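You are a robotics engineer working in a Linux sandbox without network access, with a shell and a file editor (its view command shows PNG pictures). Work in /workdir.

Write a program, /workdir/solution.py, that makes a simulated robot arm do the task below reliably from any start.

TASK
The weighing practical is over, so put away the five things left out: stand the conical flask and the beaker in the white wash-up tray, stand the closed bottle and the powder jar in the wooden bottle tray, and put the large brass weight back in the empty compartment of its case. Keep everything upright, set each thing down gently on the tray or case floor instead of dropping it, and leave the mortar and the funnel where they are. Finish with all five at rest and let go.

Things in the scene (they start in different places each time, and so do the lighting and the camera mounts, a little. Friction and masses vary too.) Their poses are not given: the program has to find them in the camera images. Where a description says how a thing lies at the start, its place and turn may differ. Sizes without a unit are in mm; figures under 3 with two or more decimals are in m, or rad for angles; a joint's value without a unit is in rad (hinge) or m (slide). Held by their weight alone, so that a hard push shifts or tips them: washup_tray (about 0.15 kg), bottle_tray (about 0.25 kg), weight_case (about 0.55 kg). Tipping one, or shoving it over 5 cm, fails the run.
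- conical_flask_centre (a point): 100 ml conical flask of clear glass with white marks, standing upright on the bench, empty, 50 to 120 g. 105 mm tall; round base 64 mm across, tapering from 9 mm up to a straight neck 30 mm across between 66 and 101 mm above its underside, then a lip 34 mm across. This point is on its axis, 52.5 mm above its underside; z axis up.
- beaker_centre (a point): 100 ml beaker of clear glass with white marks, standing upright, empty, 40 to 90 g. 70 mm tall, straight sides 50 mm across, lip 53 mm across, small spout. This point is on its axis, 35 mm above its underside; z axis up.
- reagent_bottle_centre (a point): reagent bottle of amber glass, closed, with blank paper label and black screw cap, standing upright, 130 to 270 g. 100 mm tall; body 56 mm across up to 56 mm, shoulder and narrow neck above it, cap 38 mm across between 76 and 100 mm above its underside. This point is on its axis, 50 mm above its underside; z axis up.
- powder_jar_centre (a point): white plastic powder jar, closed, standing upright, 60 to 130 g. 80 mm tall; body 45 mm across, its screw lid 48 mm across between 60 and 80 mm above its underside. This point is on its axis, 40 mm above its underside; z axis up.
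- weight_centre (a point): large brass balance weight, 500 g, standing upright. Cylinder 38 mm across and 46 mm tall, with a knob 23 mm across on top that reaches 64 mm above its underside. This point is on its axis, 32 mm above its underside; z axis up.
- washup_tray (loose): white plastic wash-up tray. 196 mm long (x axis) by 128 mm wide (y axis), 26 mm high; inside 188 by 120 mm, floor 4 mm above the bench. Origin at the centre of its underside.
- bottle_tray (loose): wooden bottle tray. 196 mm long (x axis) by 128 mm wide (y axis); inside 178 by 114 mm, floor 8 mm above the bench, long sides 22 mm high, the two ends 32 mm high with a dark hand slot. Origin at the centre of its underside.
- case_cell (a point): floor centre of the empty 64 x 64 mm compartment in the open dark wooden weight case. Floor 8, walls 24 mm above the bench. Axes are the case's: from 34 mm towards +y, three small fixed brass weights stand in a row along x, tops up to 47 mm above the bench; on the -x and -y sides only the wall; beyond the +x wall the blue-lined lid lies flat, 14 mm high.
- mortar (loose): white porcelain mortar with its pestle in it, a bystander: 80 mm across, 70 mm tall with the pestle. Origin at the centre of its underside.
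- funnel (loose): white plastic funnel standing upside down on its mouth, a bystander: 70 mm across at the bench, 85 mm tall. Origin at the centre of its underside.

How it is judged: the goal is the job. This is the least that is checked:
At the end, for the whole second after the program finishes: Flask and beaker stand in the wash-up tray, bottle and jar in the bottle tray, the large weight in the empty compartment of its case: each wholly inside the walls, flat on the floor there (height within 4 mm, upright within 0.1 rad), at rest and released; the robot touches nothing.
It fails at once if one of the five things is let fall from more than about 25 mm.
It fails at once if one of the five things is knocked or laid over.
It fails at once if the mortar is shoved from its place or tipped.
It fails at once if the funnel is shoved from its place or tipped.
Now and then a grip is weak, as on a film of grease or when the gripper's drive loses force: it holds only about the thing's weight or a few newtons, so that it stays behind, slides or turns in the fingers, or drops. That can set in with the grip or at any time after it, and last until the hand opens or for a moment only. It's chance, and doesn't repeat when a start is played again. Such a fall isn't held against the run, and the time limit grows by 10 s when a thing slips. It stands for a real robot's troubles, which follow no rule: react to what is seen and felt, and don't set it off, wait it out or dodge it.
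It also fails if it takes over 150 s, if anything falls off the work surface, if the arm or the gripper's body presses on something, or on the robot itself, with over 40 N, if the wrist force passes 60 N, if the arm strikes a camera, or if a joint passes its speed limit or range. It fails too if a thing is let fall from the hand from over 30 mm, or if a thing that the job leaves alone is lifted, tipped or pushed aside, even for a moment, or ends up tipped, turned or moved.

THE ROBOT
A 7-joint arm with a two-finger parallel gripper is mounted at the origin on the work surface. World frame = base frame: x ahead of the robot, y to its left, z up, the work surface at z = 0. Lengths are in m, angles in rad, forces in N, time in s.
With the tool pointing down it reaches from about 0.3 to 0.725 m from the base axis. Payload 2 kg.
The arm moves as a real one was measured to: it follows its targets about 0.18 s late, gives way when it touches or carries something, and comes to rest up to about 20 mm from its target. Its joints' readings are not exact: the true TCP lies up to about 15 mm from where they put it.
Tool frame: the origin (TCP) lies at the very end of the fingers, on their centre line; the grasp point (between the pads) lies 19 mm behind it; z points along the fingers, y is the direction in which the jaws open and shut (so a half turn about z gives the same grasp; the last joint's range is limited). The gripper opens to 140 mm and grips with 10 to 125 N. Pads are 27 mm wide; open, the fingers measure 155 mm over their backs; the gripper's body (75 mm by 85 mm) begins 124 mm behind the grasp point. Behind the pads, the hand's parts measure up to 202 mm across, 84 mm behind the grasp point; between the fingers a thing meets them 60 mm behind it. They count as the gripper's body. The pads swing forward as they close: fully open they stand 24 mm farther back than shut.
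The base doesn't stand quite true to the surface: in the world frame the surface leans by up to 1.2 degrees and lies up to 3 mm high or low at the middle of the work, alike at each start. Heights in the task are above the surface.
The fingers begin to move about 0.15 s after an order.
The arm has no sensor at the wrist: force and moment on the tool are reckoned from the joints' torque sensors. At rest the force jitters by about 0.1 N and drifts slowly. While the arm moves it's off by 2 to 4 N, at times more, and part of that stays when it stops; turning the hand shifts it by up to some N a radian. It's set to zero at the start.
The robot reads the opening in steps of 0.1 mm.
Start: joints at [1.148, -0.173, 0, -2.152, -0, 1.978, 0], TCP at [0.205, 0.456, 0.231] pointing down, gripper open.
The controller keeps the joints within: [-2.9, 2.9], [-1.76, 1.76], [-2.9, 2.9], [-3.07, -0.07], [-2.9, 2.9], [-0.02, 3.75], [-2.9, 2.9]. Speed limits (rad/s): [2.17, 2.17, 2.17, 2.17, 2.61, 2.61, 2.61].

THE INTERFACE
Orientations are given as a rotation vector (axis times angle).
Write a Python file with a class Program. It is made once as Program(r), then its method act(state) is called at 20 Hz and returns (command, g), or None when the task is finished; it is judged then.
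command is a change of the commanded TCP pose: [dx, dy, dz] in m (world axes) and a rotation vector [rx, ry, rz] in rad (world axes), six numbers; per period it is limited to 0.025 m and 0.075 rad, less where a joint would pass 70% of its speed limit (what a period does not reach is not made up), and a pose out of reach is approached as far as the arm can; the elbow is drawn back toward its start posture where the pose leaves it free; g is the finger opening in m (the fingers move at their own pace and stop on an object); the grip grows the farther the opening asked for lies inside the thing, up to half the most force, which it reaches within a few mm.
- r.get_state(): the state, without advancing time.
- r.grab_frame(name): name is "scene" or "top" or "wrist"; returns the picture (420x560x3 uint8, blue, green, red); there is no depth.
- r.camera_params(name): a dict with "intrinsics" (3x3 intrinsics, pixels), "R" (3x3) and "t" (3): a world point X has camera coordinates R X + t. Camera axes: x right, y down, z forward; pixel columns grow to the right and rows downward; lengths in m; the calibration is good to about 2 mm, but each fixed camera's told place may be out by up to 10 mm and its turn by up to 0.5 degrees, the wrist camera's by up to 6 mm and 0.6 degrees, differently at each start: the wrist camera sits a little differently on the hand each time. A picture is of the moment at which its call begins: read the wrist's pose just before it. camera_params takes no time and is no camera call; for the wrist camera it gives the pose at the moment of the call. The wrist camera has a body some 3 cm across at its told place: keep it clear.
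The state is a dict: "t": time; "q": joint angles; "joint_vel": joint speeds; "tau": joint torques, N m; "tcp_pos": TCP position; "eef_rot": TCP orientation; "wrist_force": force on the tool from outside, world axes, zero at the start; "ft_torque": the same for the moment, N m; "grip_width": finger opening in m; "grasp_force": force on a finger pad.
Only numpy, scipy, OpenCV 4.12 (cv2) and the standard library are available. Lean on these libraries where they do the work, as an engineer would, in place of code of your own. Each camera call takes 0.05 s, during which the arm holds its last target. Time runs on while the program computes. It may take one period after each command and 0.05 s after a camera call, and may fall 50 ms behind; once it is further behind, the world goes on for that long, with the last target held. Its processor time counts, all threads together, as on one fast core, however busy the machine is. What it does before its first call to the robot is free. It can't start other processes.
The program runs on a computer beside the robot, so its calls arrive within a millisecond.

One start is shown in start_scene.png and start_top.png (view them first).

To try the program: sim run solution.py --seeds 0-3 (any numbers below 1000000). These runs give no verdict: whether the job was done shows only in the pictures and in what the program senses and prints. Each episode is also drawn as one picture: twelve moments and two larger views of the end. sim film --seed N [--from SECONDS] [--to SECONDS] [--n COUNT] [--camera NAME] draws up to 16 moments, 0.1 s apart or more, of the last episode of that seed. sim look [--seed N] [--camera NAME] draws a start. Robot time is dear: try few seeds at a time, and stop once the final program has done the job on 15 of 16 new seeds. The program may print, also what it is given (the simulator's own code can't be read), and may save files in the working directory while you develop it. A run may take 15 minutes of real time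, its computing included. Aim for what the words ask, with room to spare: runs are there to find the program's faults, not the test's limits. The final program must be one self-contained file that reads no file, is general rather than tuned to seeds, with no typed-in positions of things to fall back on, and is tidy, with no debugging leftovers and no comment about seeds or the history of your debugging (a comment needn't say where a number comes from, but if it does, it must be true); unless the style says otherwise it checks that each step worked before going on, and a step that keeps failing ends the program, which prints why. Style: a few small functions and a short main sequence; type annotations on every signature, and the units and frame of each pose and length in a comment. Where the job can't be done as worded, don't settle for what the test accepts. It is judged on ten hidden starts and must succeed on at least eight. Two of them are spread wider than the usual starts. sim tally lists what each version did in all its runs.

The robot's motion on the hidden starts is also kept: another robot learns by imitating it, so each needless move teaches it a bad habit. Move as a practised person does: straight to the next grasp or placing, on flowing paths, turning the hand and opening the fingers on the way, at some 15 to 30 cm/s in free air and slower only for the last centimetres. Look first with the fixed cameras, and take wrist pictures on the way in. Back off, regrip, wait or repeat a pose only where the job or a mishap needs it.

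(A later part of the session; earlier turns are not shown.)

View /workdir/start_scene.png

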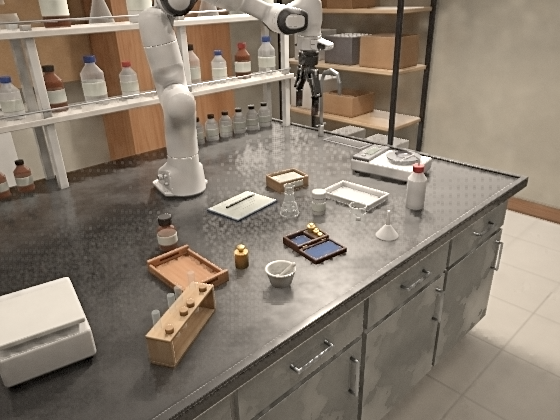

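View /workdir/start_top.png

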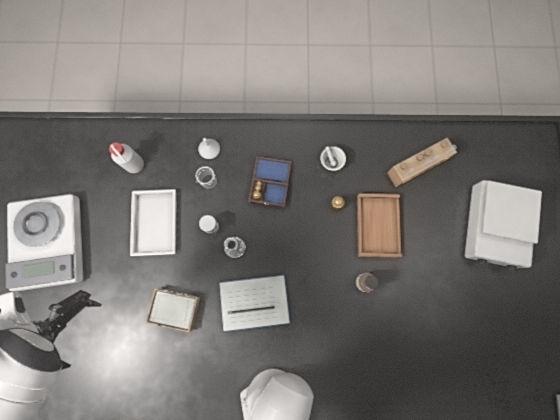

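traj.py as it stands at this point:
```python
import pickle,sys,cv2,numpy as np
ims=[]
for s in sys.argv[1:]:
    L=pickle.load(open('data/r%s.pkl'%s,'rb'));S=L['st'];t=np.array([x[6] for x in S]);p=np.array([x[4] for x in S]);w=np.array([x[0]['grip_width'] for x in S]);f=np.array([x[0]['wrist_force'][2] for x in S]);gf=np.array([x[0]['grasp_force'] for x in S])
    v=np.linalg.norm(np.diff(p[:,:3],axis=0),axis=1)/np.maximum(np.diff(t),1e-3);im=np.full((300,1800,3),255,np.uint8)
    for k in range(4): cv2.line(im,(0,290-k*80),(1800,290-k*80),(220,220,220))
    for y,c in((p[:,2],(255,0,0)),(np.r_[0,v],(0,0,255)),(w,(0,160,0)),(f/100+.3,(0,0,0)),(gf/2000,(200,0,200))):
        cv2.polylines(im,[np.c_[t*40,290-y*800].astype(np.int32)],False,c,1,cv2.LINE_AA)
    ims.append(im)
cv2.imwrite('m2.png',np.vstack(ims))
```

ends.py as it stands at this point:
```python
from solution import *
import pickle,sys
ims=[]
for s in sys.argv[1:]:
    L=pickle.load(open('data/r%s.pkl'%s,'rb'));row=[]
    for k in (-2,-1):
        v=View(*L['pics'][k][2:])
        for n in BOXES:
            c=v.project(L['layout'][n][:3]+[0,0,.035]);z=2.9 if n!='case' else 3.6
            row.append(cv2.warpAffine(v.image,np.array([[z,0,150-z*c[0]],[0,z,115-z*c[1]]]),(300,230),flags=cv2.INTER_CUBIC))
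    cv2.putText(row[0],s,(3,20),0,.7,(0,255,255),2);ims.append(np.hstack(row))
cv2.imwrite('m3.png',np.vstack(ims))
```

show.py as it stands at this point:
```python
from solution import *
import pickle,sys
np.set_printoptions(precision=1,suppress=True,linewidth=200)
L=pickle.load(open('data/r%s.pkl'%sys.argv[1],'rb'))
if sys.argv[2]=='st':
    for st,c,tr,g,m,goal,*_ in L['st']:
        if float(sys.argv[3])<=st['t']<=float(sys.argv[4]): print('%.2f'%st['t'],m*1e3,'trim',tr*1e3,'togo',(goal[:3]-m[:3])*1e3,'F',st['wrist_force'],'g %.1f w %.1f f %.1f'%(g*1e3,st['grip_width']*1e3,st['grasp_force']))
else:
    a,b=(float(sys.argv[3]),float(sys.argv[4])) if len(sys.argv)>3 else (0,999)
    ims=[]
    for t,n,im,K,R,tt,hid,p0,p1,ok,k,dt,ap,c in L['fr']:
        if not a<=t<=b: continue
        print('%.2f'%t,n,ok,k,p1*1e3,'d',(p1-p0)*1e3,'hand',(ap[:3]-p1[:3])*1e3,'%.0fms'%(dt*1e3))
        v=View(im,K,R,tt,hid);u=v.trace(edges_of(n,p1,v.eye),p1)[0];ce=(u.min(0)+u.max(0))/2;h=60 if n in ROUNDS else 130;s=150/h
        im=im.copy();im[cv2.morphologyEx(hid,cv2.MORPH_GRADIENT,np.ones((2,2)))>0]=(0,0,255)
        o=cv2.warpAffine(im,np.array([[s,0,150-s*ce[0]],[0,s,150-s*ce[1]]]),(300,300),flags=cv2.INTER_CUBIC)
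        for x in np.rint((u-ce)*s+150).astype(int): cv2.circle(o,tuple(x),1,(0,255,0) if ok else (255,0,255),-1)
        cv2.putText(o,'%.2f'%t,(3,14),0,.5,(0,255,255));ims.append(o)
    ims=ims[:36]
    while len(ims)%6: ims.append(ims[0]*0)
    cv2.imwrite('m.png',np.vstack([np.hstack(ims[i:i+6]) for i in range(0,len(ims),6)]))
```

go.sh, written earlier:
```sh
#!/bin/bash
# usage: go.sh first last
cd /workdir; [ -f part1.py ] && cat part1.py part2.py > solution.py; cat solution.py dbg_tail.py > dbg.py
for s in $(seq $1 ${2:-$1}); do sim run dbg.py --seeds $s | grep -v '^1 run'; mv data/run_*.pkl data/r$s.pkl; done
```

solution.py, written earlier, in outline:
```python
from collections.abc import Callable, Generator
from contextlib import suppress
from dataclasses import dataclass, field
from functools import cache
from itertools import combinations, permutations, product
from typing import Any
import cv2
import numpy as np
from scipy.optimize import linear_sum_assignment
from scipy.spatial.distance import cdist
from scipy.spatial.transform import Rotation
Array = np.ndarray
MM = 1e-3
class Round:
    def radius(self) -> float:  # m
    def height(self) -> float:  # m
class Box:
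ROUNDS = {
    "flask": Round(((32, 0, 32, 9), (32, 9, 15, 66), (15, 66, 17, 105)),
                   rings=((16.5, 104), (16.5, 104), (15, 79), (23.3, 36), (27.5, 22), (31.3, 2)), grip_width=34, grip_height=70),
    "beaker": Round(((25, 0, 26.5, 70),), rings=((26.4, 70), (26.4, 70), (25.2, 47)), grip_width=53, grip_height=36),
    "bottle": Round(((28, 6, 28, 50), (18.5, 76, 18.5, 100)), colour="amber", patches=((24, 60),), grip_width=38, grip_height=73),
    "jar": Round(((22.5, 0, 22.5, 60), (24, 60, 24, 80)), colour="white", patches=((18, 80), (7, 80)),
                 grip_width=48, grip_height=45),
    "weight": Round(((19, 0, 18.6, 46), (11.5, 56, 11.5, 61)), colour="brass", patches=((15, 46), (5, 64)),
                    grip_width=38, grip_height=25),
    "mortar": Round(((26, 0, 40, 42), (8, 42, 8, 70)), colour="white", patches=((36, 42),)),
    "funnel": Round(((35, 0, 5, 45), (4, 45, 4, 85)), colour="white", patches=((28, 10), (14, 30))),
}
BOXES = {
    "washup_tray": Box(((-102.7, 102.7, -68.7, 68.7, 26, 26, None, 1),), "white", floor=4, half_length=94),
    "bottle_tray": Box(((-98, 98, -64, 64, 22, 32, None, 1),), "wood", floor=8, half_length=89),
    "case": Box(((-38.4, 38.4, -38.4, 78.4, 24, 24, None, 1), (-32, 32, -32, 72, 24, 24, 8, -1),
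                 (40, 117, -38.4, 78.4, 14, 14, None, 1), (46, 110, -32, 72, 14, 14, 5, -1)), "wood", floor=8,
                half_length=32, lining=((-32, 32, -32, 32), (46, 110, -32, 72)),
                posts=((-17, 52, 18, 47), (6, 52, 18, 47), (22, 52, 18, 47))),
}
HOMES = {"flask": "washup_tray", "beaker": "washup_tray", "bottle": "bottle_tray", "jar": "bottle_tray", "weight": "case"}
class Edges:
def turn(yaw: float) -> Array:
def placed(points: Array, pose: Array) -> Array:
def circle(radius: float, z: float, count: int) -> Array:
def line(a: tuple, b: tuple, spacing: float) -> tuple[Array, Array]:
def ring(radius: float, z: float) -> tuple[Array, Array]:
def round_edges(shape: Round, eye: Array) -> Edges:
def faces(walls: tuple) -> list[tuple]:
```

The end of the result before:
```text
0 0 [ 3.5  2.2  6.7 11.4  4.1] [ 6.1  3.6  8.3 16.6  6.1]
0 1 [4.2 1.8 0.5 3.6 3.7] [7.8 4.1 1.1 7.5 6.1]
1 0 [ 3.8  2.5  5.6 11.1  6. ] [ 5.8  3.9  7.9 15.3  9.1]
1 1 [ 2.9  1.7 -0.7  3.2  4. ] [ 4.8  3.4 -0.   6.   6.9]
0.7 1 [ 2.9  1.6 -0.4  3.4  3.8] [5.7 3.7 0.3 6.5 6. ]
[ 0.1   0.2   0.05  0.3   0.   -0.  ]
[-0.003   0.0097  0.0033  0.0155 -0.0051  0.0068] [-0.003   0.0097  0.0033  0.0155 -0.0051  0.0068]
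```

```bash
cd /workdir; cat > stats.py <<'E'
from solution import *
import pickle,sys
np.set_printoptions(precision=0,suppress=True,linewidth=200)
for s in sys.argv[1:]:
    L=pickle.load(open('data/r%s.pkl'%s,'rb'));t=np.array([x[6] for x in L['st']]);p=np.array([x[4] for x in L['st']]);o=[];dn=[];sp=[]
    for e in L['ev']:
        if e[1] in('set_down','pick') and e[2]=='out':
            i=np.searchsorted(t,e[0]);j=i+np.argmax(p[i:,2]>p[i,2]+.035)
            if e[1]=='set_down' and j>i: o.append(np.hypot(*(p[i:j,:2]-p[i,:2]).T).max()*1e3)
            k=i-np.argmax(p[i::-1,2]>p[i,2]+(.035 if e[1]=='pick' else .02));dn.append(np.hypot(*(p[k:i+1,:2]-p[i,:2]).T).max()*1e3)
            if e[1]=='set_down': sp.append((p[i-7,2]-p[i-5,2])/.1*1e3)
    print(s,'rise kick',np.array(o),'descent dev',np.array(dn),'touch speed',np.array(sp),'maxF',max(x[0]['wrist_force'][2] for x in L['st']).round())
E
./go.sh 11 16 | grep -v -E 'printed|mount'; python3 stats.py 8 9 10 11 12 13 14 15 16; python3 traj.py 11 12 13 14; python3 ends.py 11 12 13 14 15 16
```

View /workdir/m2.png

View /workdir/m3.png

```text
seed 11: ran (36.45 s, 1.05 s of it while the program computed)
  peaks (forces smoothed over 0.04 s; joint_speed as a share of its limit): {'wrist_N': 11.25, 'joint_speed': 0.43}
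    4.60 weight yaw 1.75 held [  2.8   0.  -27.9] w 34.5 off [21.1 -5.3  3.4] err [ 0.8 -2.7  3.9  1.4]
    7.35      touch [ 2.8 -0.6 -2.5  0.8] yaw 1.66 minforce 62
    9.80 bottle yaw 0.78 held [  0.6  -0.  -78.6] w 34.7 off [ 17.8 -12.7   2.6] err [-0.5 -0.4  6.6 -2.2]
    13.15      touch [ 0.8 -0.5 -3.4  0.8] yaw 0.67 minforce 63
    15.95 flask yaw 0.62 held [ -0.4  -0.  -72.9] w 29.0 off [15.4 -8.6  3. ] err [-0.7  1.7  3.7  1.1]
    20.50      touch [ 3.  -2.1 -0.3  4.6] yaw 0.65 minforce 61
    23.70 beaker yaw 0.28 held [  1.   -0.  -37.4] w 48.9 off [21.6 -6.2  6.7] err [-1.  -0.1  3.7 -0.4]
    26.75      touch [ 2.2  1.7 -2.9  0.8] yaw 0.25 minforce 62
    29.90 jar yaw 0.29 held [  0.5   0.  -47.4] w 45.2 off [16.7 -6.7 10.7] err [-0.4 -0.3  4.2 -0.7]
    34.15      touch [ 2.1 -3.1 -0.2 -0.2] yaw 0.25 minforce 63
seed 11 drawn, picture: /workdir/pics/film_38_11.png
seed 12: ran (40.54 s, 0.94 s of it while the program computed)
  peaks (forces smoothed over 0.04 s; joint_speed as a share of its limit): {'wrist_N': 7.68, 'joint_speed': 0.56}
    3.54 jar yaw 0.34 held [ -0.1   0.  -48.5] w 45.4 off [  5.4 -10.    7.8] err [ 0.6 -1.4  5.3 -5.1]
    3.8 s: the grip on the jar went weak
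    6.04      touch [-1.7 -1.1 -3.6  0.7] yaw 0.34 minforce 20
    8.09 jar yaw 0.34 held [  0.6   0.  -47.3] w 45.5 off [  5.7 -14.1   7. ] err [-0.3 -0.8  4.1 -1.6]
    11.09      touch [ 0.2  1.1 -0.9  0.3] yaw 0.34 minforce 62
    14.04 flask yaw 0.26 held [ -0.5   0.  -73.9] w 29.6 off [  8.2 -13.    4.7] err [ 0.6 -0.4  4.6 -0.7]
    18.14      touch [-0.4 -0.3 -0.7  0.6] yaw 0.27 minforce 58
    20.94 weight yaw 0.60 held [  0.6   0.  -30. ] w 34.2 off [  6.1 -15.7   2.2] err [-0.1 -0.9  5.9  3.4]
    24.89      touch [-0.4 -2.3 -3.7  2.1] yaw 1.38 minforce 64
    27.69 beaker yaw 0.26 held [  2.9   0.  -38.1] w 49.0 off [  8.7 -11.1   3.1] err [-2.4 -2.1  4.4 -1.7]
    31.39      touch [ 2.6 -2.  -2.9  0. ] yaw 0.15 minforce 62
    34.29 bottle yaw 0.19 held [ -0.3  -0.  -76. ] w 34.8 off [  8.  -14.8   4. ] err [0.  1.7 4.  2.2]
    38.24      touch [ 2.5  0.6 -2.1 -3.2] yaw 0.26 minforce 45
seed 12 drawn, picture: /workdir/pics/film_39_12.png
seed 13: ran (43.16 s, 1.06 s of it while the program computed)
  peaks (forces smoothed over 0.04 s; joint_speed as a share of its limit): {'wrist_N': 6.84, 'joint_speed': 0.52}
    4.41 flask yaw 1.08 held [  2.2   0.  -74.1] w 28.9 off [  0.7 -11.6   7.8] err [ 0.2 -2.7  4.9 -2.6]
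    7.21      touch [-0.2 -0.8  2.4 -0.4] yaw 1.11 minforce 61
    10.16 weight yaw 0.39 held [  1.7   0.  -27.7] w 34.3 off [  0.6 -15.7   4.7] err [-0.9 -2.1  3.7  0.1]
    14.56      touch [ 1.3 -2.1 -1.2  2.8] yaw 1.37 minforce 64
    17.31 bottle yaw 1.22 held [  1.2  -0.  -76. ] w 34.7 off [ 3.5 -8.   9.2] err [-0.9 -1.   4.  -1.6]
    17.6 s: the grip on the bottle went weak
    19.36      touch [-2.4 -0.9 -3.6  2.2] yaw 1.22 minforce 8
    21.26 bottle yaw 1.22 held [  0.1  -0.  -76.4] w 34.7 off [ 2.3 -6.9  8.9] err [-0.9  0.3  4.4 -3.1]
    25.66      touch [ 0.8  0.6 -2.6  0.3] yaw 1.22 minforce 63
    28.56 jar yaw 0.15 held [  0.2  -0.  -47.4] w 45.5 off [ -2.7 -15.7   2.7] err [-0.4  1.3  4.2 -0.2]
    31.21      touch [ 2.9 -0.6 -2.5  0.7] yaw 0.07 minforce 62
    33.96 beaker yaw 0.11 held [ -0.6   0.  -38.1] w 48.8 off [ -4.6 -15.9   2.7] err [ 0.7 -1.1  4.4 -0.1]
    34.2 s: the grip on the beaker went weak
    36.11      touch [-3.5  1.1 -3.7 -4. ] yaw 0.10 minforce 8
    38.16 beaker yaw 0.11 held [  0.8  -0.  -38.3] w 48.1 off [ -6.3 -17.1   2.5] err [-0.8 -0.   4.6  0.6]
    40.86      touch [3.6 0.6 3.7 1. ] yaw 0.26 minforce 62
seed 13 drawn, picture: /workdir/pics/film_40_13.png
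seed 14: ran (37.43 s, 1.03 s of it while the program computed)
  peaks (forces smoothed over 0.04 s; joint_speed as a share of its limit): {'wrist_N': 9.33, 'joint_speed': 0.6}
    4.43 weight yaw 0.60 held [ -0.1   0.  -28.3] w 34.2 off [  9.1 -12.5   5.4] err [ 1.3 -1.7  4.3 -0.4]
    7.28      touch [ 2.8 -0.5 -2.5  2. ] yaw 1.48 minforce 63
    9.98 flask yaw 0.71 held [ -1.5   0.  -73. ] w 28.9 off [  4.9 -18.8   5.7] err [ 2.6 -0.8  3.7 -4.8]
    10.3 s: the grip on the flask went weak
    12.28      touch [-3.2  1.5 -3.1 -0.2] yaw 0.70 minforce 25
    14.33 flask yaw 0.71 held [  1.   -0.  -74.2] w 28.6 off [  6.3 -20.6   5.7] err [-1.2 -0.2  5.   0.2]
    16.88      touch [-0.8  0.3  6.4 -0.3] yaw 0.73 minforce 61
    19.68 beaker yaw 0.95 held [ -1.3  -0.  -37.5] w 48.9 off [  5.9 -18.6   1.8] err [-0.5  2.   3.8 -0.4]
    22.58      touch [ 0.4 -1.6  1.1 -6.1] yaw -0.25 minforce 62
    25.23 bottle yaw -0.21 held [ -1.5  -0.  -76.5] w 35.0 off [  9.6 -19.8   0.9] err [1.7 0.8 4.5 1.6]
    28.93      touch [1.9 0.8 3.9 4.4] yaw -0.18 minforce 19
    31.73 jar yaw -0.08 held [ -0.1  -0.  -47.6] w 45.2 off [  9.5 -18.   11.8] err [0.2 1.5 4.4 1.4]
    35.13      touch [ 0.6  1.2  4.2 -1. ] yaw -0.07 minforce 63
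seed 14 drawn, picture: /workdir/pics/film_41_14.png
seed 15: ran (37.45 s, 1.0 s of it while the program computed)
  peaks (forces smoothed over 0.04 s; joint_speed as a share of its limit): {'wrist_N': 7.8, 'joint_speed': 0.55}
    4.15 jar yaw -0.23 held [ -2.3   0.  -48.1] w 45.0 off [  7.1 -16.9  13.6] err [ 2.  -1.2  4.9 -5.9]
    7.15      touch [ 3.3  0.6  1.3 -0.2] yaw -0.24 minforce 63
    10.80 weight yaw -0.37 held [  0.5  -0.  -28.8] w 33.7 off [  8.3 -15.1  10.9] err [-0.2  0.8  4.8 -0.6]
    15.05      touch [ 0.6  0.3 -0.4  1. ] yaw -1.43 minforce 65
    17.80 flask yaw -1.21 held [  0.2   0.  -73.2] w 28.8 off [  1.8 -18.8   8.2] err [-0.8 -0.1  4.   6.7]
    20.50      touch [1.  0.7 0.4 0.2] yaw -1.23 minforce 61
    23.40 beaker yaw -0.44 held [  1.9   0.  -36.5] w 48.0 off [  5.  -16.9  10.2] err [-2.1 -0.1  2.8  2.1]
    26.80      touch [2.3 0.7 6.3 0.9] yaw -0.31 minforce 62
    29.75 bottle yaw -0.35 held [  1.1  -0.  -75.2] w 34.5 off [  0.4 -24.    7.3] err [-1.   0.4  3.2  0.8]
    35.15      touch [ 1.4 -1.5 -4.7  3.5] yaw -0.30 minforce 63
seed 15 drawn, picture: /workdir/pics/film_42_15.png
seed 16: ran (36.58 s, 1.03 s of it while the program computed)
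  peaks (forces smoothed over 0.04 s; joint_speed as a share of its limit): {'wrist_N': 8.63, 'joint_speed': 0.56}
    4.03 bottle yaw 1.07 held [ -0.2   0.  -76.7] w 34.8 off [14.5  3.4  7.5] err [ 2.  -0.9  4.7 -3.1]
    7.18      touch [ 2.   2.6 -2.3 -2.1] yaw 1.02 minforce 62
    10.13 beaker yaw 0.00 held [  2.6   0.  -37.5] w 48.2 off [13.7  0.1  3.6] err [-2.6 -1.2  3.8 -1. ]
    13.08      touch [ 1.8 -2.5  3.8 -0.4] yaw -0.03 minforce 3
    16.23 flask yaw -0.06 held [ -0.4  -0.  -73.4] w 29.2 off [12.9 -2.9  1.5] err [0.4 0.5 4.2 0.4]
    16.5 s: the grip on the flask went weak
    18.18      touch [-4.9  0.7 -3.3 -1.3] yaw -0.06 minforce 0
    20.23 flask yaw -0.06 held [ -0.7   0.  -73.7] w 28.9 off [15.2 -4.6  2. ] err [ 0.7 -0.3  4.4 -2.7]
    22.93      touch [ 0.2 -0.2  2.1 -0.3] yaw -0.09 minforce 61
    25.78 jar yaw -0.11 held [  0.4  -0.  -47.8] w 45.7 off [10.8 -2.4 -0.2] err [-0.3  0.5  4.6  1.4]
    28.63      touch [ 3.1 -0.1 -5.6 -0.8] yaw -0.04 minforce 62
    31.53 weight yaw -0.73 held [  2.2   0.  -28.1] w 34.4 off [14.3  2.9  4.8] err [-1.8  1.3  4.1 -1.6]
    34.28      touch [ 1.9  2.4 -3.1 -0.7] yaw -1.12 minforce 63
seed 16 drawn, picture: /workdir/pics/film_43_16.png
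8 rise kick [6. 9. 8. 6. 7.] descent dev [ 3.  4.  5.  6. 14.  7.  7.  7.  3.  3.] touch speed [23. 15. 23. 22. 20.] maxF 9.0
9 rise kick [5. 6. 6. 8. 7.] descent dev [4. 4. 4. 5. 2. 7. 7. 4. 4. 3.] touch speed [23. 34. 31. 18. 29.] maxF 7.0
10 rise kick [6. 8. 7. 8. 7.] descent dev [ 4.  3.  3.  8.  9.  4. 10.  2.  3.  9.] touch speed [30. 19. 21. 23. 20.] maxF 7.0
11 rise kick [5. 5. 4. 3. 4.] descent dev [ 5. 11.  6.  8.  6.  7.  3. 10.  4.  9.] touch speed [40. 20. 36. 46. 24.] maxF 24.0
12 rise kick [5. 3. 3. 3. 5. 4.] descent dev [3. 7. 4. 4. 3. 4. 4. 6. 3. 8. 7. 9.] touch speed [13. 18. 35. 30. 25. 38.] maxF 9.0
13 rise kick [2. 3. 1. 5. 4. 7. 5.] descent dev [ 7.  6.  2.  4.  8.  9.  4.  2.  9.  9.  2.  8.  4. 13.] touch speed [27. 26. 15. 22. 27. 14.  9.] maxF 9.0
14 rise kick [4. 8. 4. 4. 2. 3.] descent dev [ 5. 13. 10.  4.  3.  8.  6.  5. 11.  7.  5.  3.] touch speed [42. 13. 24. 21. 26. 20.] maxF 14.0
15 rise kick [3. 4. 3. 2. 3.] descent dev [ 4. 10.  6.  3.  6.  5.  1.  1.  7.  4.] touch speed [23. 34.  6.  7. 26.] maxF 13.0
16 rise kick [4. 6. 6. 5. 4. 4.] descent dev [ 6.  9.  3. 13.  3.  9.  6.  8.  6.  8.  5. 11.] touch speed [35. 22. 10. 10.  7. 44.] maxF 18.0
```

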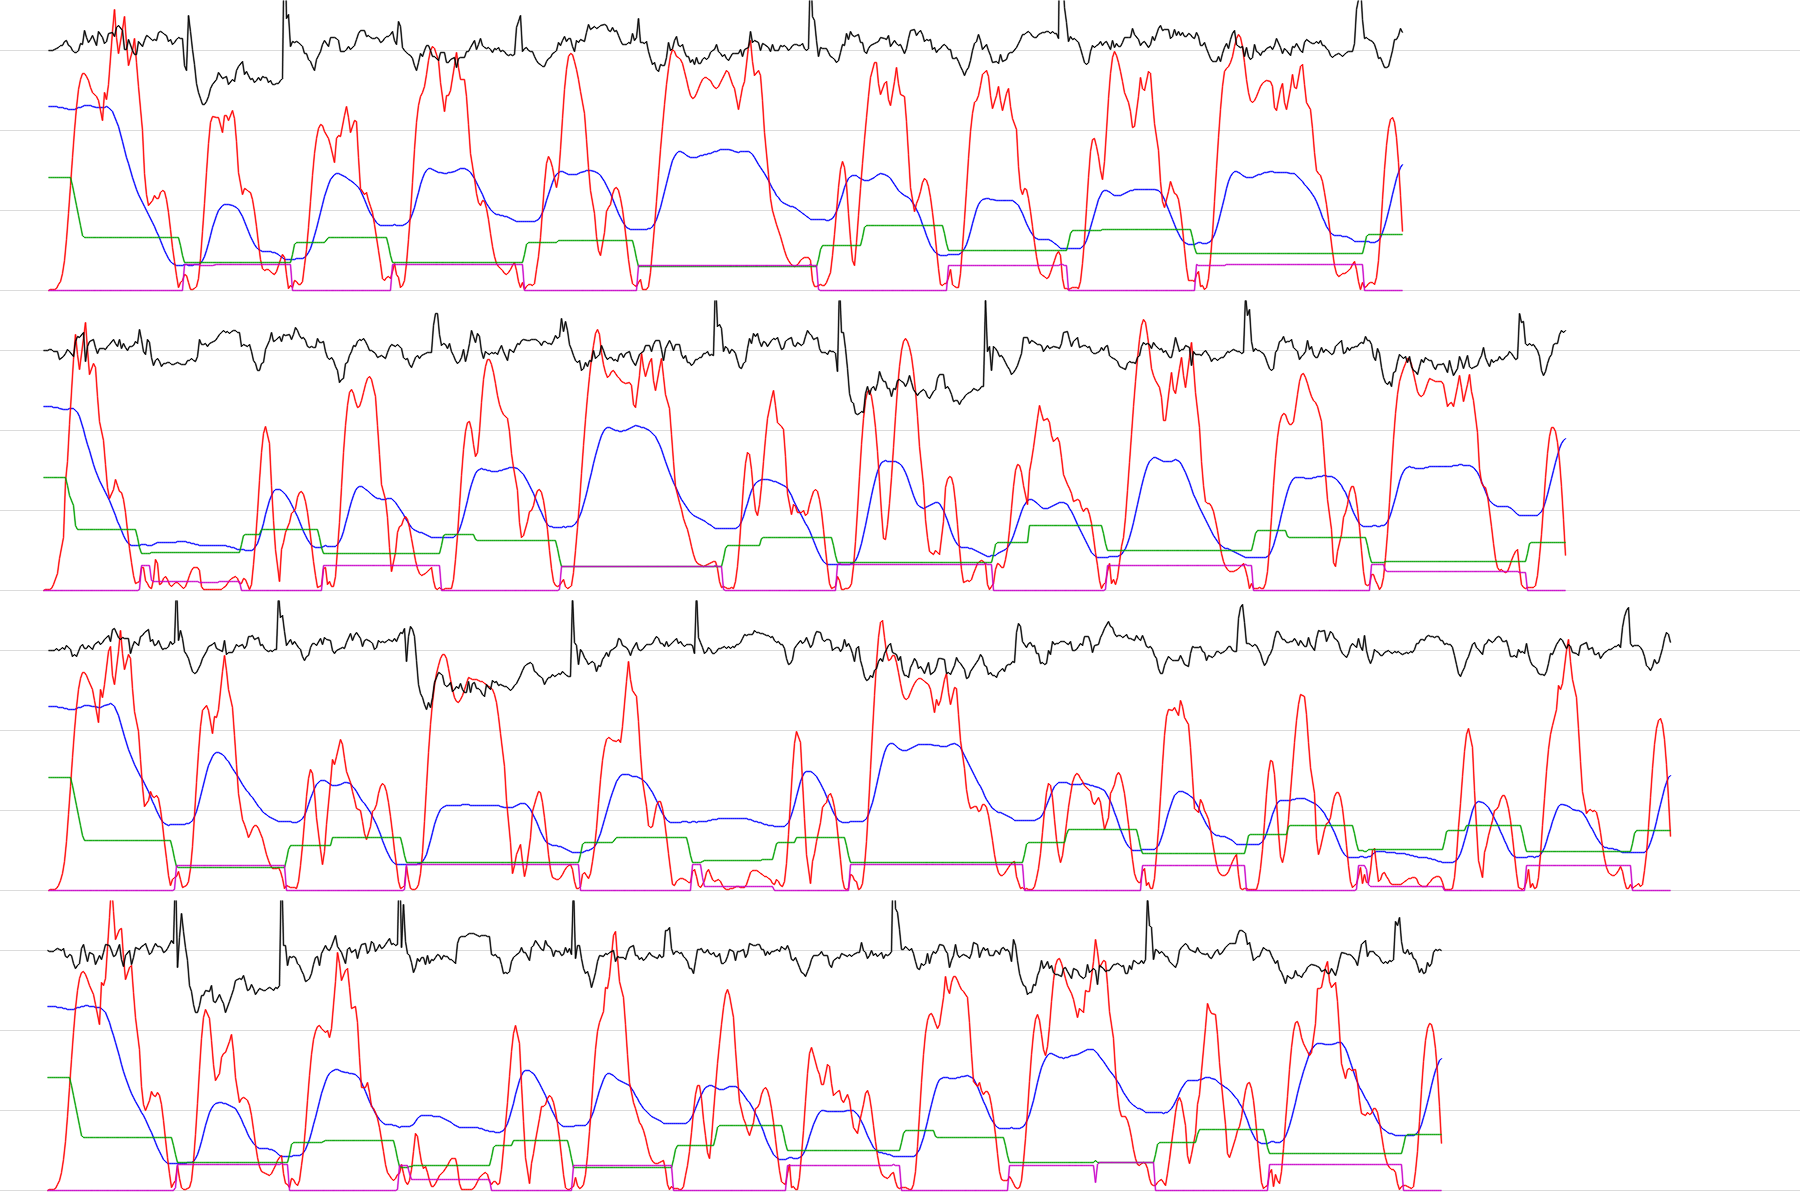

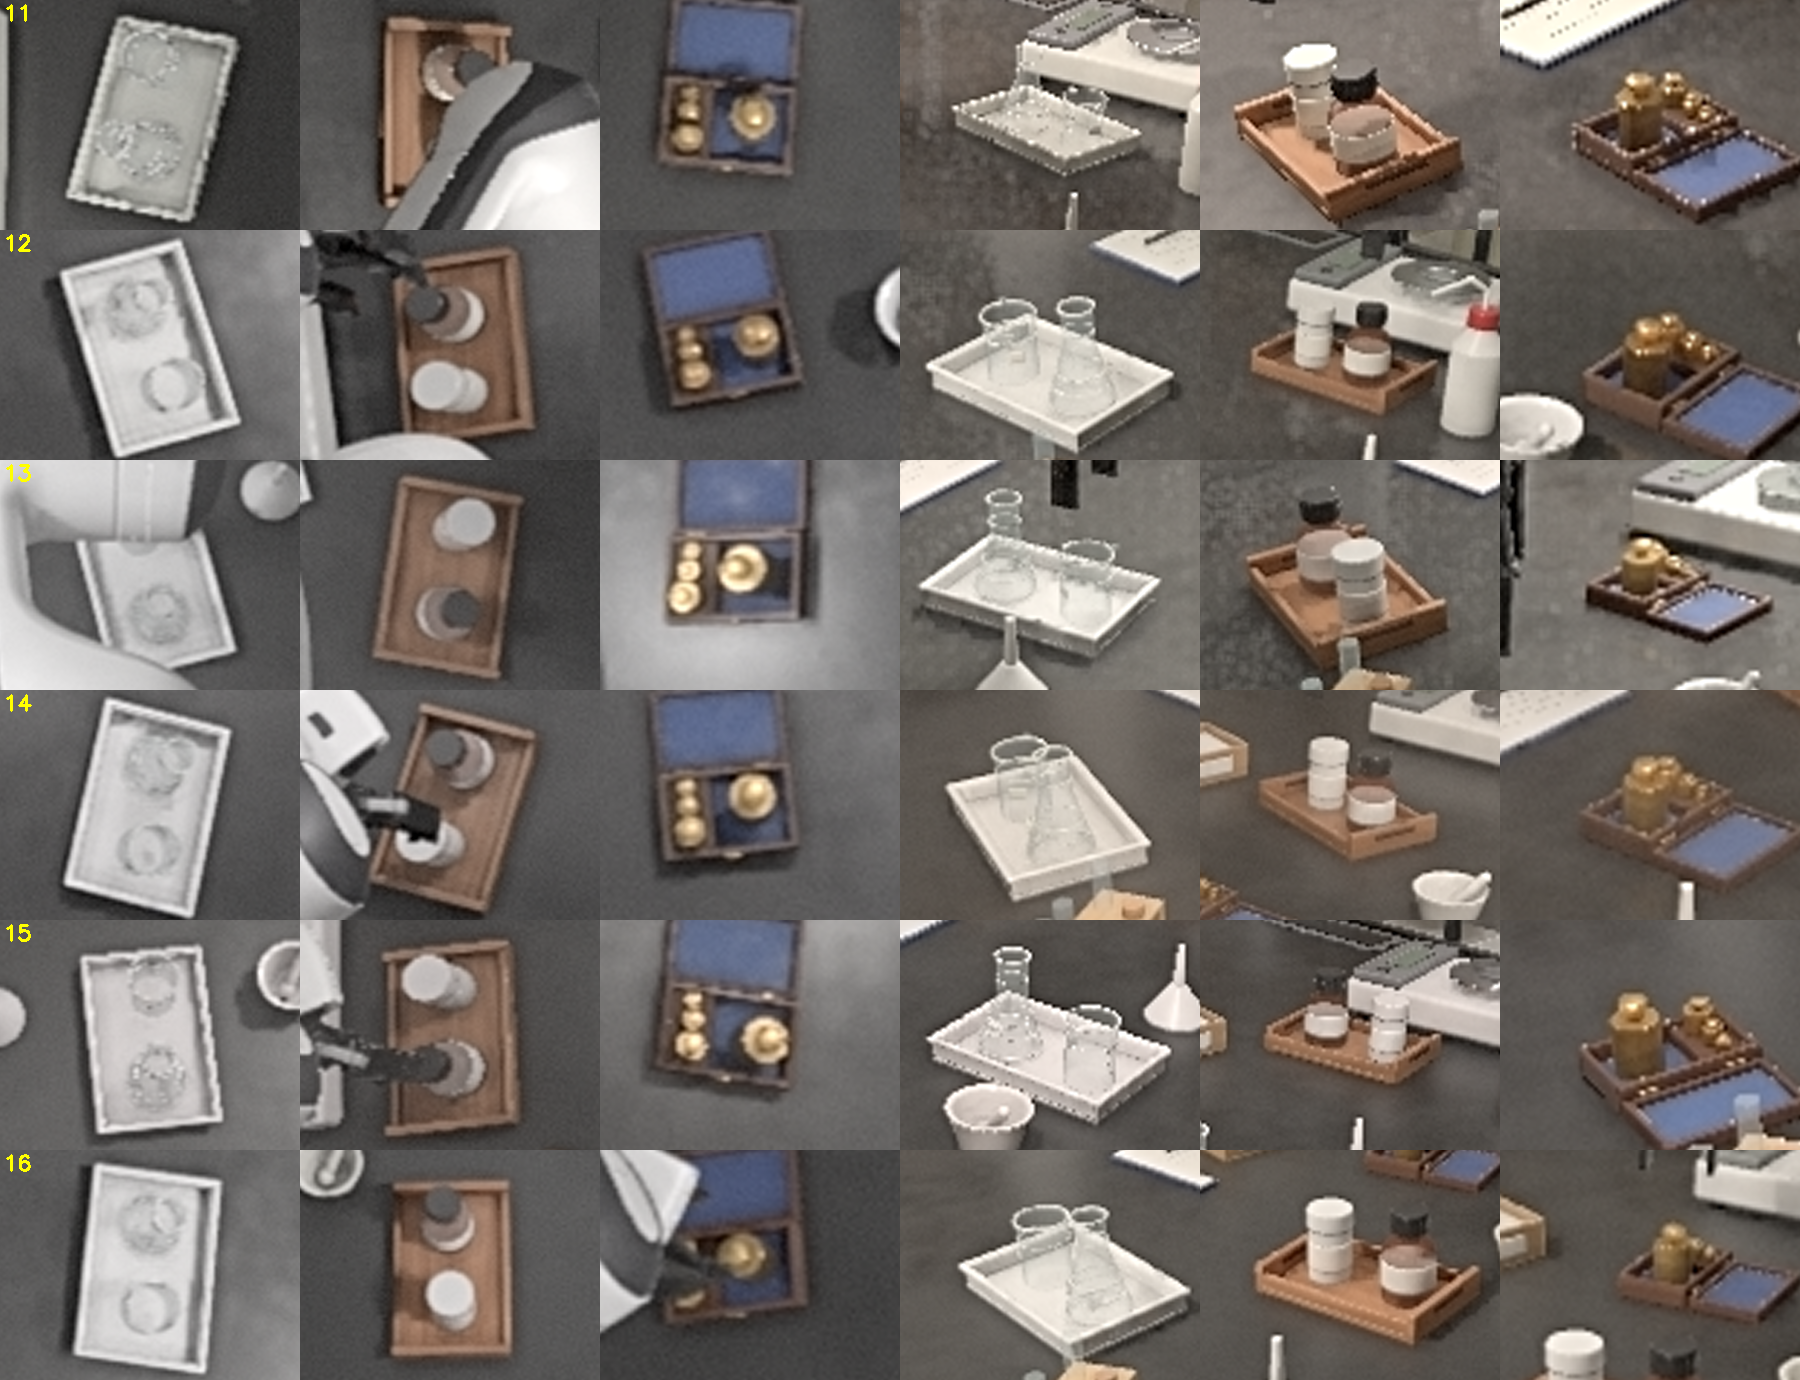

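```bash
cd /workdir; python3 show.py 11 st 6.0 7.2|cut -c1-150;echo; python3 show.py 16 st 11.6 12.9|cut -c1-190; echo; python3 show.py 14 st 5.9 7.1|cut -c1-150; python3 show.py 11 fr 5 7.3; python3 show.py 16 st 16.3 18.2 | cut -c1-52,130-
```

```text
6.00 [ 515.6  -81.5   91.5 1663.5   -2.    -0.7] trim [ 3.6  2.7  7.8 10.3  0.1  0.4] togo [  7.9  -1.2 -65.9] F [ 2.7 -1.4 -1.4] g 24.0 w 34.5 f 62.5
6.10 [ 515.3  -83.1   85.4 1663.3   -2.3    7.3] trim [ 4.9  3.   8.9 10.6  0.4 -2.2] togo [  8.2   0.5 -59.7] F [ 0.9 -1.8 -3.1] g 24.0 w 34.5 f 62.5
6.15 [ 514.8  -83.7   79.2 1663.8   -3.3   14.4] trim [ 6.5  3.2 10.2 10.6  1.  -5.5] togo [  8.7   1.1 -53.5] F [ 0.3 -1.  -2.7] g 24.0 w 34.5 f 62.5
6.20 [ 514.9  -83.3   73.  1664.9   -4.    18.3] trim [ 7.8  3.1 11.4 10.3  1.7 -8.7] togo [  8.6   0.6 -47.3] F [-0.  -0.7 -3.2] g 24.0 w 34.5 f 62.5
6.25 [ 515.7  -82.2   67.1 1666.4   -4.4   20.1] trim [  8.7   2.8  12.6   9.8   2.4 -11.6] togo [  7.8  -0.5 -41.4] F [ 0.5 -0.6 -3.7] g 24.0 w 34.5 
6.30 [ 516.8  -80.8   61.7 1667.9   -4.8   20.4] trim [  9.4   2.2  13.5   9.1   3.1 -14.1] togo [  6.7  -1.8 -36. ] F [ 0.2 -0.6 -3.5] g 24.0 w 34.5 
6.35 [ 518.   -79.6   57.1 1669.    -5.2   19.8] trim [  9.9   1.6  14.1   8.4   3.8 -16.5] togo [  5.5  -3.  -31.4] F [ 0.4 -0.7 -4.1] g 24.0 w 34.5 
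6.40 [ 519.2  -78.8   53.4 1669.7   -5.4   18.6] trim [ 10.2   0.9  14.6   7.6   4.6 -18.6] togo [  4.3  -3.9 -27.8] F [ 1.  -0.5 -3.8] g 24.0 w 34.5 
6.45 [ 520.3  -78.4   50.8 1669.8   -5.5   17.1] trim [ 10.5   0.3  14.9   6.9   5.3 -20.6] togo [  3.2  -4.2 -25.1] F [ 0.6 -0.1 -3.4] g 24.0 w 34.5 
6.50 [ 521.2  -78.6   49.1 1669.4   -5.3   15.1] trim [ 10.6  -0.2  15.1   6.4   6.  -22.3] togo [  2.3  -4.  -23.4] F [ 0.6  0.2 -3.8] g 24.0 w 34.5 
6.55 [ 522.   -79.2   48.2 1668.8   -4.9   12.9] trim [ 10.7  -0.5  15.    6.    6.5 -23.6] togo [  1.5  -3.5 -22.5] F [ 0.3  0.4 -3.4] g 24.0 w 34.5 
6.60 [ 522.8  -80.1   47.9 1667.9   -4.2   10.4] trim [ 10.6  -0.7  14.8   5.8   7.  -24.5] togo [  0.7  -2.5 -22.2] F [ 0.3  0.5 -3.4] g 24.0 w 34.5 
6.65 [ 523.6  -81.2   47.9 1666.9   -3.3    7.8] trim [ 10.5  -0.7  14.3   5.7   7.2 -25. ] togo [ -0.1  -1.5 -22.2] F [-0.   0.9 -3.4] g 24.0 w 34.5 
6.70 [ 524.2  -82.3   47.9 1666.    -2.3    5.3] trim [ 10.3  -0.5  13.7   5.7   7.3 -25.3] togo [ -0.7  -0.4 -22.2] F [-0.   0.6 -4. ] g 24.0 w 34.5 
6.75 [ 524.8  -83.3   47.8 1665.2   -1.4    3.1] trim [ 10.   -0.2  13.    5.8   7.4 -25.3] togo [ -1.3   0.6 -22.2] F [-0.2  0.6 -3.8] g 24.0 w 34.5 
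6.80 [ 525.4  -84.    47.5 1664.6   -0.7    1.3] trim [  9.7   0.1  12.2   6.    7.3 -25.2] togo [ -1.8   1.4 -21.8] F [-0.1  0.2 -4.3] g 24.0 w 34.5 
6.85 [ 525.8  -84.6   46.8 1664.2   -0.2    0. ] trim [  9.3   0.4  11.4   6.1   7.3 -24.9] togo [ -2.3   1.9 -21.1] F [ 0.1  0.7 -4.3] g 24.0 w 34.5 
6.90 [ 526.2  -84.8   45.7 1664.     0.    -0.8] trim [  8.9   0.7  10.6   6.2   7.2 -24.7] togo [ -2.7   2.2 -20. ] F [ 0.4  0.4 -4.1] g 24.0 w 34.5 
6.95 [ 526.4  -84.7   44.2 1664.1    0.1   -1.2] trim [  8.5   1.   10.    6.3   7.2 -24.5] togo [ -2.9   2.1 -18.5] F [ 0.7  0.8 -4.2] g 24.0 w 34.5 
7.00 [ 526.5  -84.4   42.3 1664.4    0.1   -1.3] trim [  8.1   1.2   9.5   6.3   7.2 -24.3] togo [ -3.    1.8 -16.7] F [ 0.8  0.7 -3.8] g 24.0 w 34.5 
7.05 [ 526.4  -84.    40.2 1665.     0.    -1.1] trim [  7.7   1.3   9.1   6.2   7.2 -24.2] togo [ -2.9   1.3 -14.5] F [ 0.5  1.  -3.5] g 24.0 w 34.5 
7.10 [ 526.4  -83.3   38.3 1665.6    0.4   -1.2] trim [  7.4   1.2   8.9   6.    7.1 -24.1] togo [0. 0. 0.] F [-4.   1.1 16.9] g 60.0 w 34.5 f 64.6
7.15 [ 527.1  -82.7   38.5 1666.3    1.1   -3.1] trim [  6.8   1.1   8.1   5.7   6.9 -23.4] togo [-0.7 -0.6 -0.2] F [-0.7  0.2  4. ] g 60.0 w 34.5 f 6
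7.20 [ 527.2  -82.6   38.4 1666.1    1.8   -3.3] trim [  6.3   1.    7.2   5.5   6.5 -22.8] togo [-0.8 -0.7 -0.1] F [-1.4 -0.2  4.4] g 60.0 w 34.5 f 6

11.63 [ 404.4 -214.9  103.8  -20.2    2.3   -6. ] trim [-16.2  -0.2   2.3 -45.3   5.2  11.9] togo [-15.1 -63.9 -79.4] F [-4.3  1.5 -1.3] g 39.0 w 48.1 f 61.9
11.68 [ 400.2 -226.6  104.2  -24.     2.1   -7.5] trim [-15.8  -0.7   1.8 -44.5   4.9  13.2] togo [-10.8 -52.2 -79.8] F [-4.8  1.1 -1.1] g 39.0 w 48.1 f 61.9
11.73 [ 396.3 -237.5  104.3  -28.1    1.4   -8.1] trim [-15.2  -0.9   1.2 -43.1   4.8  14.5] togo [ -7.  -41.3 -79.9] F [-3.9  1.9 -0.6] g 39.0 w 48.1 f 61.9
11.78 [ 388.1 -256.3  101.5  -35.1    0.9   -2.2] trim [-13.8  -1.    0.7 -40.6   4.8  14.2] togo [  1.5 -23.4 -77.2] F [-3.3  0.7  0.1] g 39.0 w 48.1 f 61.9
11.88 [ 384.6 -263.    98.   -37.3    1.8    2.2] trim [-12.2  -1.3   0.5 -38.3   4.4  13.2] togo [  5.  -16.7 -73.7] F [-3.4  0.7  0.2] g 39.0 w 48.1 f 61.9
11.93 [ 382.1 -267.6   93.7  -38.7    2.7    6.6] trim [-10.7  -1.9   0.5 -36.2   3.9  11.5] togo [  7.6 -12.1 -69.4] F [-4.2  1.7 -0. ] g 39.0 w 48.1 f 61.9
11.98 [ 381.4 -270.6   88.5  -38.5    3.2    7.9] trim [ -9.4  -2.5   0.9 -34.5   3.3  10. ] togo [  8.2  -9.1 -64.2] F [-4.8  1.9  0.4] g 39.0 w 48.1 f 62.0
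12.03 [ 381.9 -272.3   82.5  -37.1    3.7    8.3] trim [ -8.6  -3.1   1.3 -33.4   2.7   8.9] togo [  7.7  -7.4 -58.2] F [-5.3  1.7  1.2] g 39.0 w 49.1 f 34.4
12.08 [ 382.9 -273.3   76.1  -35.2    3.9    8.9] trim [ -8.   -3.7   1.8 -32.6   2.2   7.7] togo [  6.7  -6.4 -51.8] F [-5.5  1.6  1.8] g 39.0 w 50.7 f 6.2
12.13 [ 384.1 -273.9   69.8  -32.9    3.7    9.9] trim [ -7.6  -4.4   2.2 -32.2   1.7   6.4] togo [  5.6  -5.8 -45.5] F [-4.8  2.1  0.2] g 39.0 w 51.0 f 3.0
12.18 [ 385.1 -274.1   63.9  -30.6    3.3   11.5] trim [ -7.2  -5.1   2.6 -32.    1.4   4.7] togo [  4.6  -5.6 -39.7] F [-4.1  2.8  0.4] g 39.0 w 48.0 f 61.9
12.23 [ 386.  -274.2   59.   -28.5    2.7   13.2] trim [ -6.9  -5.8   3.2 -32.    1.2   2.6] togo [  3.7  -5.5 -34.7] F [-5.2  2.   0.6] g 39.0 w 48.0 f 61.9
12.28 [ 386.8 -274.5   55.1  -26.8    1.9   14.6] trim [ -6.6  -6.5   3.7 -32.1   1.    0.3] togo [  2.8  -5.2 -30.8] F [-4.8  2.6  0.5] g 39.0 w 48.0 f 61.9
12.33 [ 387.6 -275.    52.3  -25.7    1.1   15.3] trim [ -6.5  -7.1   4.1 -32.3   1.   -1.9] togo [  2.1  -4.7 -28.1] F [-5.3  2.5  0.3] g 39.0 w 48.0 f 61.9
12.38 [ 388.3 -275.7   50.6  -25.     0.2   14.9] trim [ -6.4  -7.4   4.4 -32.5   1.2  -3.8] togo [  1.3  -4.  -26.3] F [-5.   2.8  0.5] g 39.0 w 48.0 f 61.9
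12.43 [ 389.1 -276.6   49.7  -24.8   -0.4   13.5] trim [ -6.5  -7.7   4.4 -32.7   1.3  -5.3] togo [  0.6  -3.1 -25.4] F [-5.   2.7  0.6] g 39.0 w 48.0 f 61.9
12.48 [ 389.7 -277.6   49.2  -24.8   -0.8   11.3] trim [ -6.6  -7.8   4.3 -32.8   1.5  -6.3] togo [ -0.   -2.1 -24.9] F [-5.   2.6  1. ] g 39.0 w 48.0 f 61.9
12.53 [ 390.1 -278.6   49.   -25.    -1.     8.7] trim [ -6.8  -7.7   4.1 -32.8   1.7  -7. ] togo [ -0.5  -1.1 -24.7] F [-5.   2.9  0.6] g 39.0 w 48.0 f 61.9
12.58 [ 390.4 -279.5   48.9  -25.3   -1.1    6.3] trim [ -6.9  -7.6   3.6 -32.8   1.8  -7.3] togo [ -0.7  -0.2 -24.6] F [-4.9  3.   0.5] g 39.0 w 48.0 f 61.9
12.63 [ 390.6 -280.4   48.7  -25.6   -1.     4.2] trim [ -7.1  -7.4   3.1 -32.8   1.9  -7.5] togo [ -0.9   0.7 -24.4] F [-5.7  2.9  0.4] g 39.0 w 48.0 f 61.9
12.68 [ 390.8 -281.1   48.3  -25.9   -1.     2.4] trim [ -7.2  -7.1   2.5 -32.7   2.1  -7.5] togo [ -1.2   1.4 -24.1] F [-5.1  2.6  0.4] g 39.0 w 48.0 f 61.9
12.73 [ 391.  -281.7   47.7  -26.1   -1.     1.1] trim [ -7.4  -6.7   1.9 -32.6   2.2  -7.4] togo [ -1.3   2.  -23.4] F [-4.9  2.3  0.6] g 39.0 w 48.0 f 61.9
12.78 [ 391.2 -282.    46.7  -26.2   -1.     0.2] trim [ -7.7  -6.3   1.2 -32.6   2.3  -7.3] togo [ -1.6   2.3 -22.5] F [-4.6  2.1  0.5] g 39.0 w 48.0 f 61.9
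12.83 [ 391.4 -282.2   45.5  -26.1   -1.    -0.1] trim [ -8.   -6.    0.7 -32.5   2.5  -7.2] togo [0. 0. 0.] F [-5.   2.7  3.6] g 75.0 w 48.0 f 62.3
12.88 [ 392.3 -282.3   45.4  -25.9   -1.7   -2.1] trim [ -8.4  -5.6  -0.2 -32.5   2.8  -6.7] togo [-0.9  0.1  0.1] F [-5.4  2.4  4.4] g 75.0 w 48.0 f 62.1

5.93 [ 538.8  -30.4   93.4 1407.8   -1.2    1. ] trim [ 5.9 -0.6  8.8 23.7  2.1  4.1] togo [  9.1  -1.9 -65. ] F [ 1.4 -0.5 -3.6] g 24.0 w 34.2 f 63.3
6.03 [ 538.7  -31.8   87.8 1426.6   -2.1    8.9] trim [ 7.2 -0.2  9.9 27.6  2.6  1.5] togo [  9.2  -0.4 -59.4] F [ 1.4 -1.2 -3.6] g 24.0 w 34.2 f 63.3
6.08 [ 538.2  -32.5   82.1 1439.9   -3.3   15.9] trim [ 8.8 -0.1 11.1 30.8  3.2 -2.1] togo [  9.7   0.2 -53.7] F [ 0.7 -0.6 -3.2] g 24.0 w 34.2 f 63.3
6.13 [ 538.1  -32.3   76.4 1450.1   -3.9   19.8] trim [10.3 -0.  12.3 32.9  3.8 -5.5] togo [  9.8   0.1 -48. ] F [-0.1 -0.3 -4. ] g 24.0 w 34.2 f 63.3
6.18 [ 538.6  -31.7   70.8 1458.6   -4.2   21.5] trim [11.5 -0.2 13.4 33.7  4.4 -8.6] togo [  9.3  -0.6 -42.4] F [ 0.2  0.4 -5.1] g 24.0 w 34.2 f 63.3
6.23 [ 539.6  -30.8   65.7 1465.5   -4.5   21.5] trim [ 12.3  -0.5  14.2  33.6   5.  -11.3] togo [  8.3  -1.4 -37.3] F [ 0.6  1.1 -4.9] g 24.0 w 34.2 
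6.28 [ 540.8  -30.1   61.3 1470.9   -4.7   20.5] trim [ 13.   -0.9  14.7  32.9   5.7 -13.7] togo [  7.1  -2.2 -32.9] F [-0.5  1.3 -4.3] g 24.0 w 34.2 
6.33 [ 542.1  -29.5   57.8 1474.8   -4.9   18.8] trim [ 13.5  -1.3  15.1  32.1   6.3 -15.8] togo [  5.8  -2.7 -29.4] F [-0.5  0.8 -4.9] g 24.0 w 34.2 
6.38 [ 543.2  -29.3   55.2 1477.1   -5.    16.8] trim [ 13.9  -1.8  15.3  31.4   7.  -17.6] togo [  4.7  -2.9 -26.8] F [-0.8  0.5 -5.6] g 24.0 w 34.2 
6.43 [ 544.3  -29.5   53.5 1478.3   -5.1   14.6] trim [ 14.2  -2.1  15.4  30.8   7.7 -19.1] togo [  3.6  -2.7 -25.1] F [-0.6  0.9 -5.1] g 24.0 w 34.2 
6.48 [ 545.3  -30.    52.5 1478.6   -4.9   12.3] trim [ 14.4  -2.3  15.3  30.3   8.3 -20.4] togo [  2.6  -2.3 -24.1] F [-1.   0.9 -4.8] g 24.0 w 34.2 
6.53 [ 546.2  -30.5   52.1 1478.4   -4.4    9.8] trim [ 14.4  -2.4  15.   29.9   8.8 -21.2] togo [  1.7  -1.7 -23.7] F [-0.8  0.8 -5. ] g 24.0 w 34.2 
6.58 [ 547.1  -31.2   51.9 1477.9   -3.6    7.3] trim [ 14.4  -2.4  14.6  29.5   9.2 -21.7] togo [  0.8  -1.1 -23.5] F [-0.8  0.6 -5.1] g 24.0 w 34.2 
6.63 [ 547.9  -31.8   51.8 1477.4   -2.7    5. ] trim [ 14.3  -2.4  14.   29.3   9.3 -22. ] togo [  0.   -0.4 -23.4] F [-0.9  1.2 -5. ] g 24.0 w 34.2 
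6.68 [ 548.6  -32.5   51.6 1476.8   -1.8    3. ] trim [ 14.   -2.2  13.3  29.1   9.4 -22. ] togo [ -0.7   0.2 -23.2] F [-0.8  1.3 -4.8] g 24.0 w 34.2 
6.73 [ 549.2  -32.9   51.1 1476.2   -1.1    1.4] trim [ 13.8  -2.   12.5  28.9   9.4 -21.9] togo [ -1.3   0.7 -22.7] F [-1.   1.5 -4.7] g 24.0 w 34.2 
6.78 [ 549.7  -33.2   50.3 1475.8   -0.5    0.2] trim [ 13.4  -1.9  11.8  28.9   9.4 -21.8] togo [ -1.8   1.  -21.9] F [-0.8  1.6 -4.8] g 24.0 w 34.2 
6.83 [ 550.1  -33.4   49.1 1475.4   -0.2   -0.4] trim [ 13.1  -1.7  11.1  28.8   9.4 -21.6] togo [ -2.2   1.1 -20.7] F [-1.   0.8 -5. ] g 24.0 w 34.2 
6.88 [ 550.4  -33.4   47.6 1475.3   -0.1   -0.7] trim [ 12.7  -1.5  10.5  28.7   9.4 -21.5] togo [ -2.5   1.1 -19.2] F [-0.8  0.9 -4.7] g 24.0 w 34.2 
6.93 [ 550.7  -33.3   45.8 1475.5   -0.1   -0.8] trim [ 12.3  -1.4  10.   28.5   9.4 -21.4] togo [ -2.7   1.  -17.4] F [-1.1  0.5 -4.8] g 24.0 w 34.2 
6.98 [ 550.7  -33.    43.7 1476.    -0.2   -0.7] trim [ 11.9  -1.4   9.7  28.2   9.4 -21.3] togo [ -2.8   0.8 -15.3] F [-0.9  0.2 -4.4] g 24.0 w 34.2 
7.03 [ 550.7  -32.7   41.6 1476.5   -0.2   -0.4] trim [ 11.6  -1.4   9.5  27.9   9.5 -21.3] togo [0. 0. 0.] F [-4.5  2.9 11.8] g 60.0 w 34.2 f 65.3
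7.08 [ 551.3  -31.9   41.6 1477.     0.9   -2.1] trim [ 11.   -1.5   8.8  27.5   9.2 -20.8] togo [-0.7 -0.8  0. ] F [-2.  -0.4  0.6] g 60.0 w 34.2 f 6
5.35 case True 1 [523.1 -78.7   5.4 -62.9] d [-10.5  -3.7   2.  -47.6] hand [-66.4 106.9  81.3] 32ms
5.50 case True 2 [523.1 -79.3   5.2 -66. ] d [-0.  -0.7 -0.2 -3.1] hand [-50.4  86.2  97.8] 24ms
5.75 case True 3 [523.9 -80.    4.9 -68.2] d [ 0.8 -0.7 -0.3 -2.2] hand [-30.9  38.2 101.6] 20ms
6.00 case True 4 [523.2 -79.8   4.9 -68.1] d [-0.7  0.2 -0.1  0.1] hand [-8.1  1.3 92. ] 16ms
16.33 [ 649.3 -138.    75.1  -60.1    1.9    3.1] tr 0.9  1.6] g 20.0 w 29.0 f 60.7
16.38 [ 649.3 -138.    75.1  -60.1    1.8    3.1] tr 1.1  1. ] g 20.0 w 29.0 f 60.6
16.43 [ 649.4 -138.1   75.3  -60.1    1.6    2.8] tr 0.8 -0.3] g 20.0 w 28.8 f 56.1
16.48 [ 649.5 -138.1   75.9  -60.1    1.4    2. ] tr1.6] g 20.0 w 29.7 f 33.6
16.53 [ 650.  -138.2   77.1  -60.1    1.     0.2] tr1.8] g 20.0 w 31.4 f 7.2
16.58 [ 650.9 -138.5   79.4  -60.2    0.1   -3.2] tr1.1] g 20.0 w 31.5 f 5.2
16.63 [ 651.8 -138.8   82.   -60.3   -0.8   -6.9] tr0.6] g 20.0 w 31.6 f 4.8
16.68 [ 652.3 -139.    83.6  -60.5   -1.3   -9.2] tr3 -0.6] g 20.0 w 31.6 f 4.8
16.73 [ 652.4 -139.    84.2  -60.9   -1.5  -10. ] tr2 -0.9] g 20.0 w 31.6 f 4.8
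16.78 [ 652.3 -138.9   84.2  -61.1   -1.4   -9.9] tr2 -0.3] g 20.0 w 31.6 f 4.8
16.83 [ 652.1 -138.9   84.   -61.2   -1.4   -9.5] tr7  0.1] g 20.0 w 31.6 f 4.8
16.88 [ 651.9 -138.8   83.8  -61.1   -1.3   -9. ] tr5 -0. ] g 20.0 w 31.6 f 4.8
16.93 [ 651.7 -138.8   83.6  -61.1   -1.2   -8.6] tr9  0.3] g 20.0 w 31.6 f 4.8
16.98 [ 651.4 -138.7   83.3  -61.2   -1.    -8. ] tr8  0.4] g 20.0 w 31.6 f 4.8
17.03 [ 651.  -138.6   83.   -61.1   -0.9   -7.3] tr8  0.3] g 20.0 w 31.6 f 4.8
17.08 [ 650.5 -138.5   82.5  -61.1   -0.7   -6.3] tr2  0.3] g 20.0 w 31.6 f 4.8
17.13 [ 650.  -138.4   82.   -61.1   -0.5   -5.2] tr2  0. ] g 20.0 w 31.6 f 4.8
17.18 [ 649.4 -138.3   81.5  -61.1   -0.2   -4. ] tr1  0.6] g 20.0 w 31.6 f 4.8
17.23 [ 648.8 -138.2   80.9  -61.2   -0.    -2.9] tr9  0.7] g 20.0 w 31.6 f 4.8
17.28 [ 648.3 -138.1   80.4  -61.2    0.2   -1.8] tr3  0.8] g 20.0 w 31.6 f 4.8
17.33 [ 647.8 -138.    80.   -61.2    0.4   -0.8] tr3  0.8] g 20.0 w 31.6 f 4.8
17.38 [ 647.3 -138.    79.5  -61.3    0.6    0.2] tr4  1. ] g 20.0 w 31.6 f 4.8
17.43 [ 646.6 -137.9   78.9  -61.3    0.8    1.5] tr3  1.2] g 20.0 w 31.6 f 4.8
17.48 [ 645.9 -137.8   78.3  -61.4    1.1    2.8] tr4  1.6] g 20.0 w 31.6 f 4.8
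17.53 [ 645.4 -137.7   77.6  -61.4    1.2    3.5] tr1.6] g 20.0 w 31.6 f 4.8
17.58 [ 645.  -137.7   76.8  -61.5    1.2    3.8] tr1.4] g 20.0 w 31.6 f 4.8
17.63 [ 644.7 -137.7   76.1  -61.6    1.1    3.6] tr1.4] g 20.0 w 31.6 f 4.8
17.68 [ 644.5 -137.7   75.3  -61.6    1.1    3.3] tr1.5] g 20.0 w 31.6 f 4.8
17.73 [ 644.4 -137.6   74.4  -61.5    1.     3. ] tr1.2] g 20.0 w 31.6 f 4.8
17.78 [ 644.3 -137.6   73.7  -61.5    1.     3.3] tr1.4] g 20.0 w 31.6 f 4.8
17.83 [ 644.  -137.6   73.1  -61.5    1.1    4.3] tr1.2] g 20.0 w 31.6 f 4.8
17.88 [ 643.8 -137.5   72.5  -61.5    1.2    5.1] tr1.3] g 20.0 w 31.6 f 4.8
17.93 [ 643.6 -137.5   72.   -61.5    1.3    5.8] tr1.1] g 20.0 w 31.6 f 4.8
17.98 [ 643.5 -137.5   71.6  -61.5    1.4    6.3] tr 56.0 w 31.6 f 4.8
18.03 [ 643.5 -137.5   71.1  -61.5    1.3    6.4] tr1.5] g 56.0 w 31.6 f 4.8
18.08 [ 643.7 -137.5   70.7  -61.4    1.2    6.3] tr1.1] g 56.0 w 31.6 f 4.8
18.13 [ 643.6 -137.5   70.5  -61.4    1.1    6.2] tr1.8] g 56.0 w 31.6 f 4.8
18.18 [ 643.7 -137.5   70.5  -61.3    1.     6. ] tr1.5] g 56.0 w 41.6 f 0.0
```

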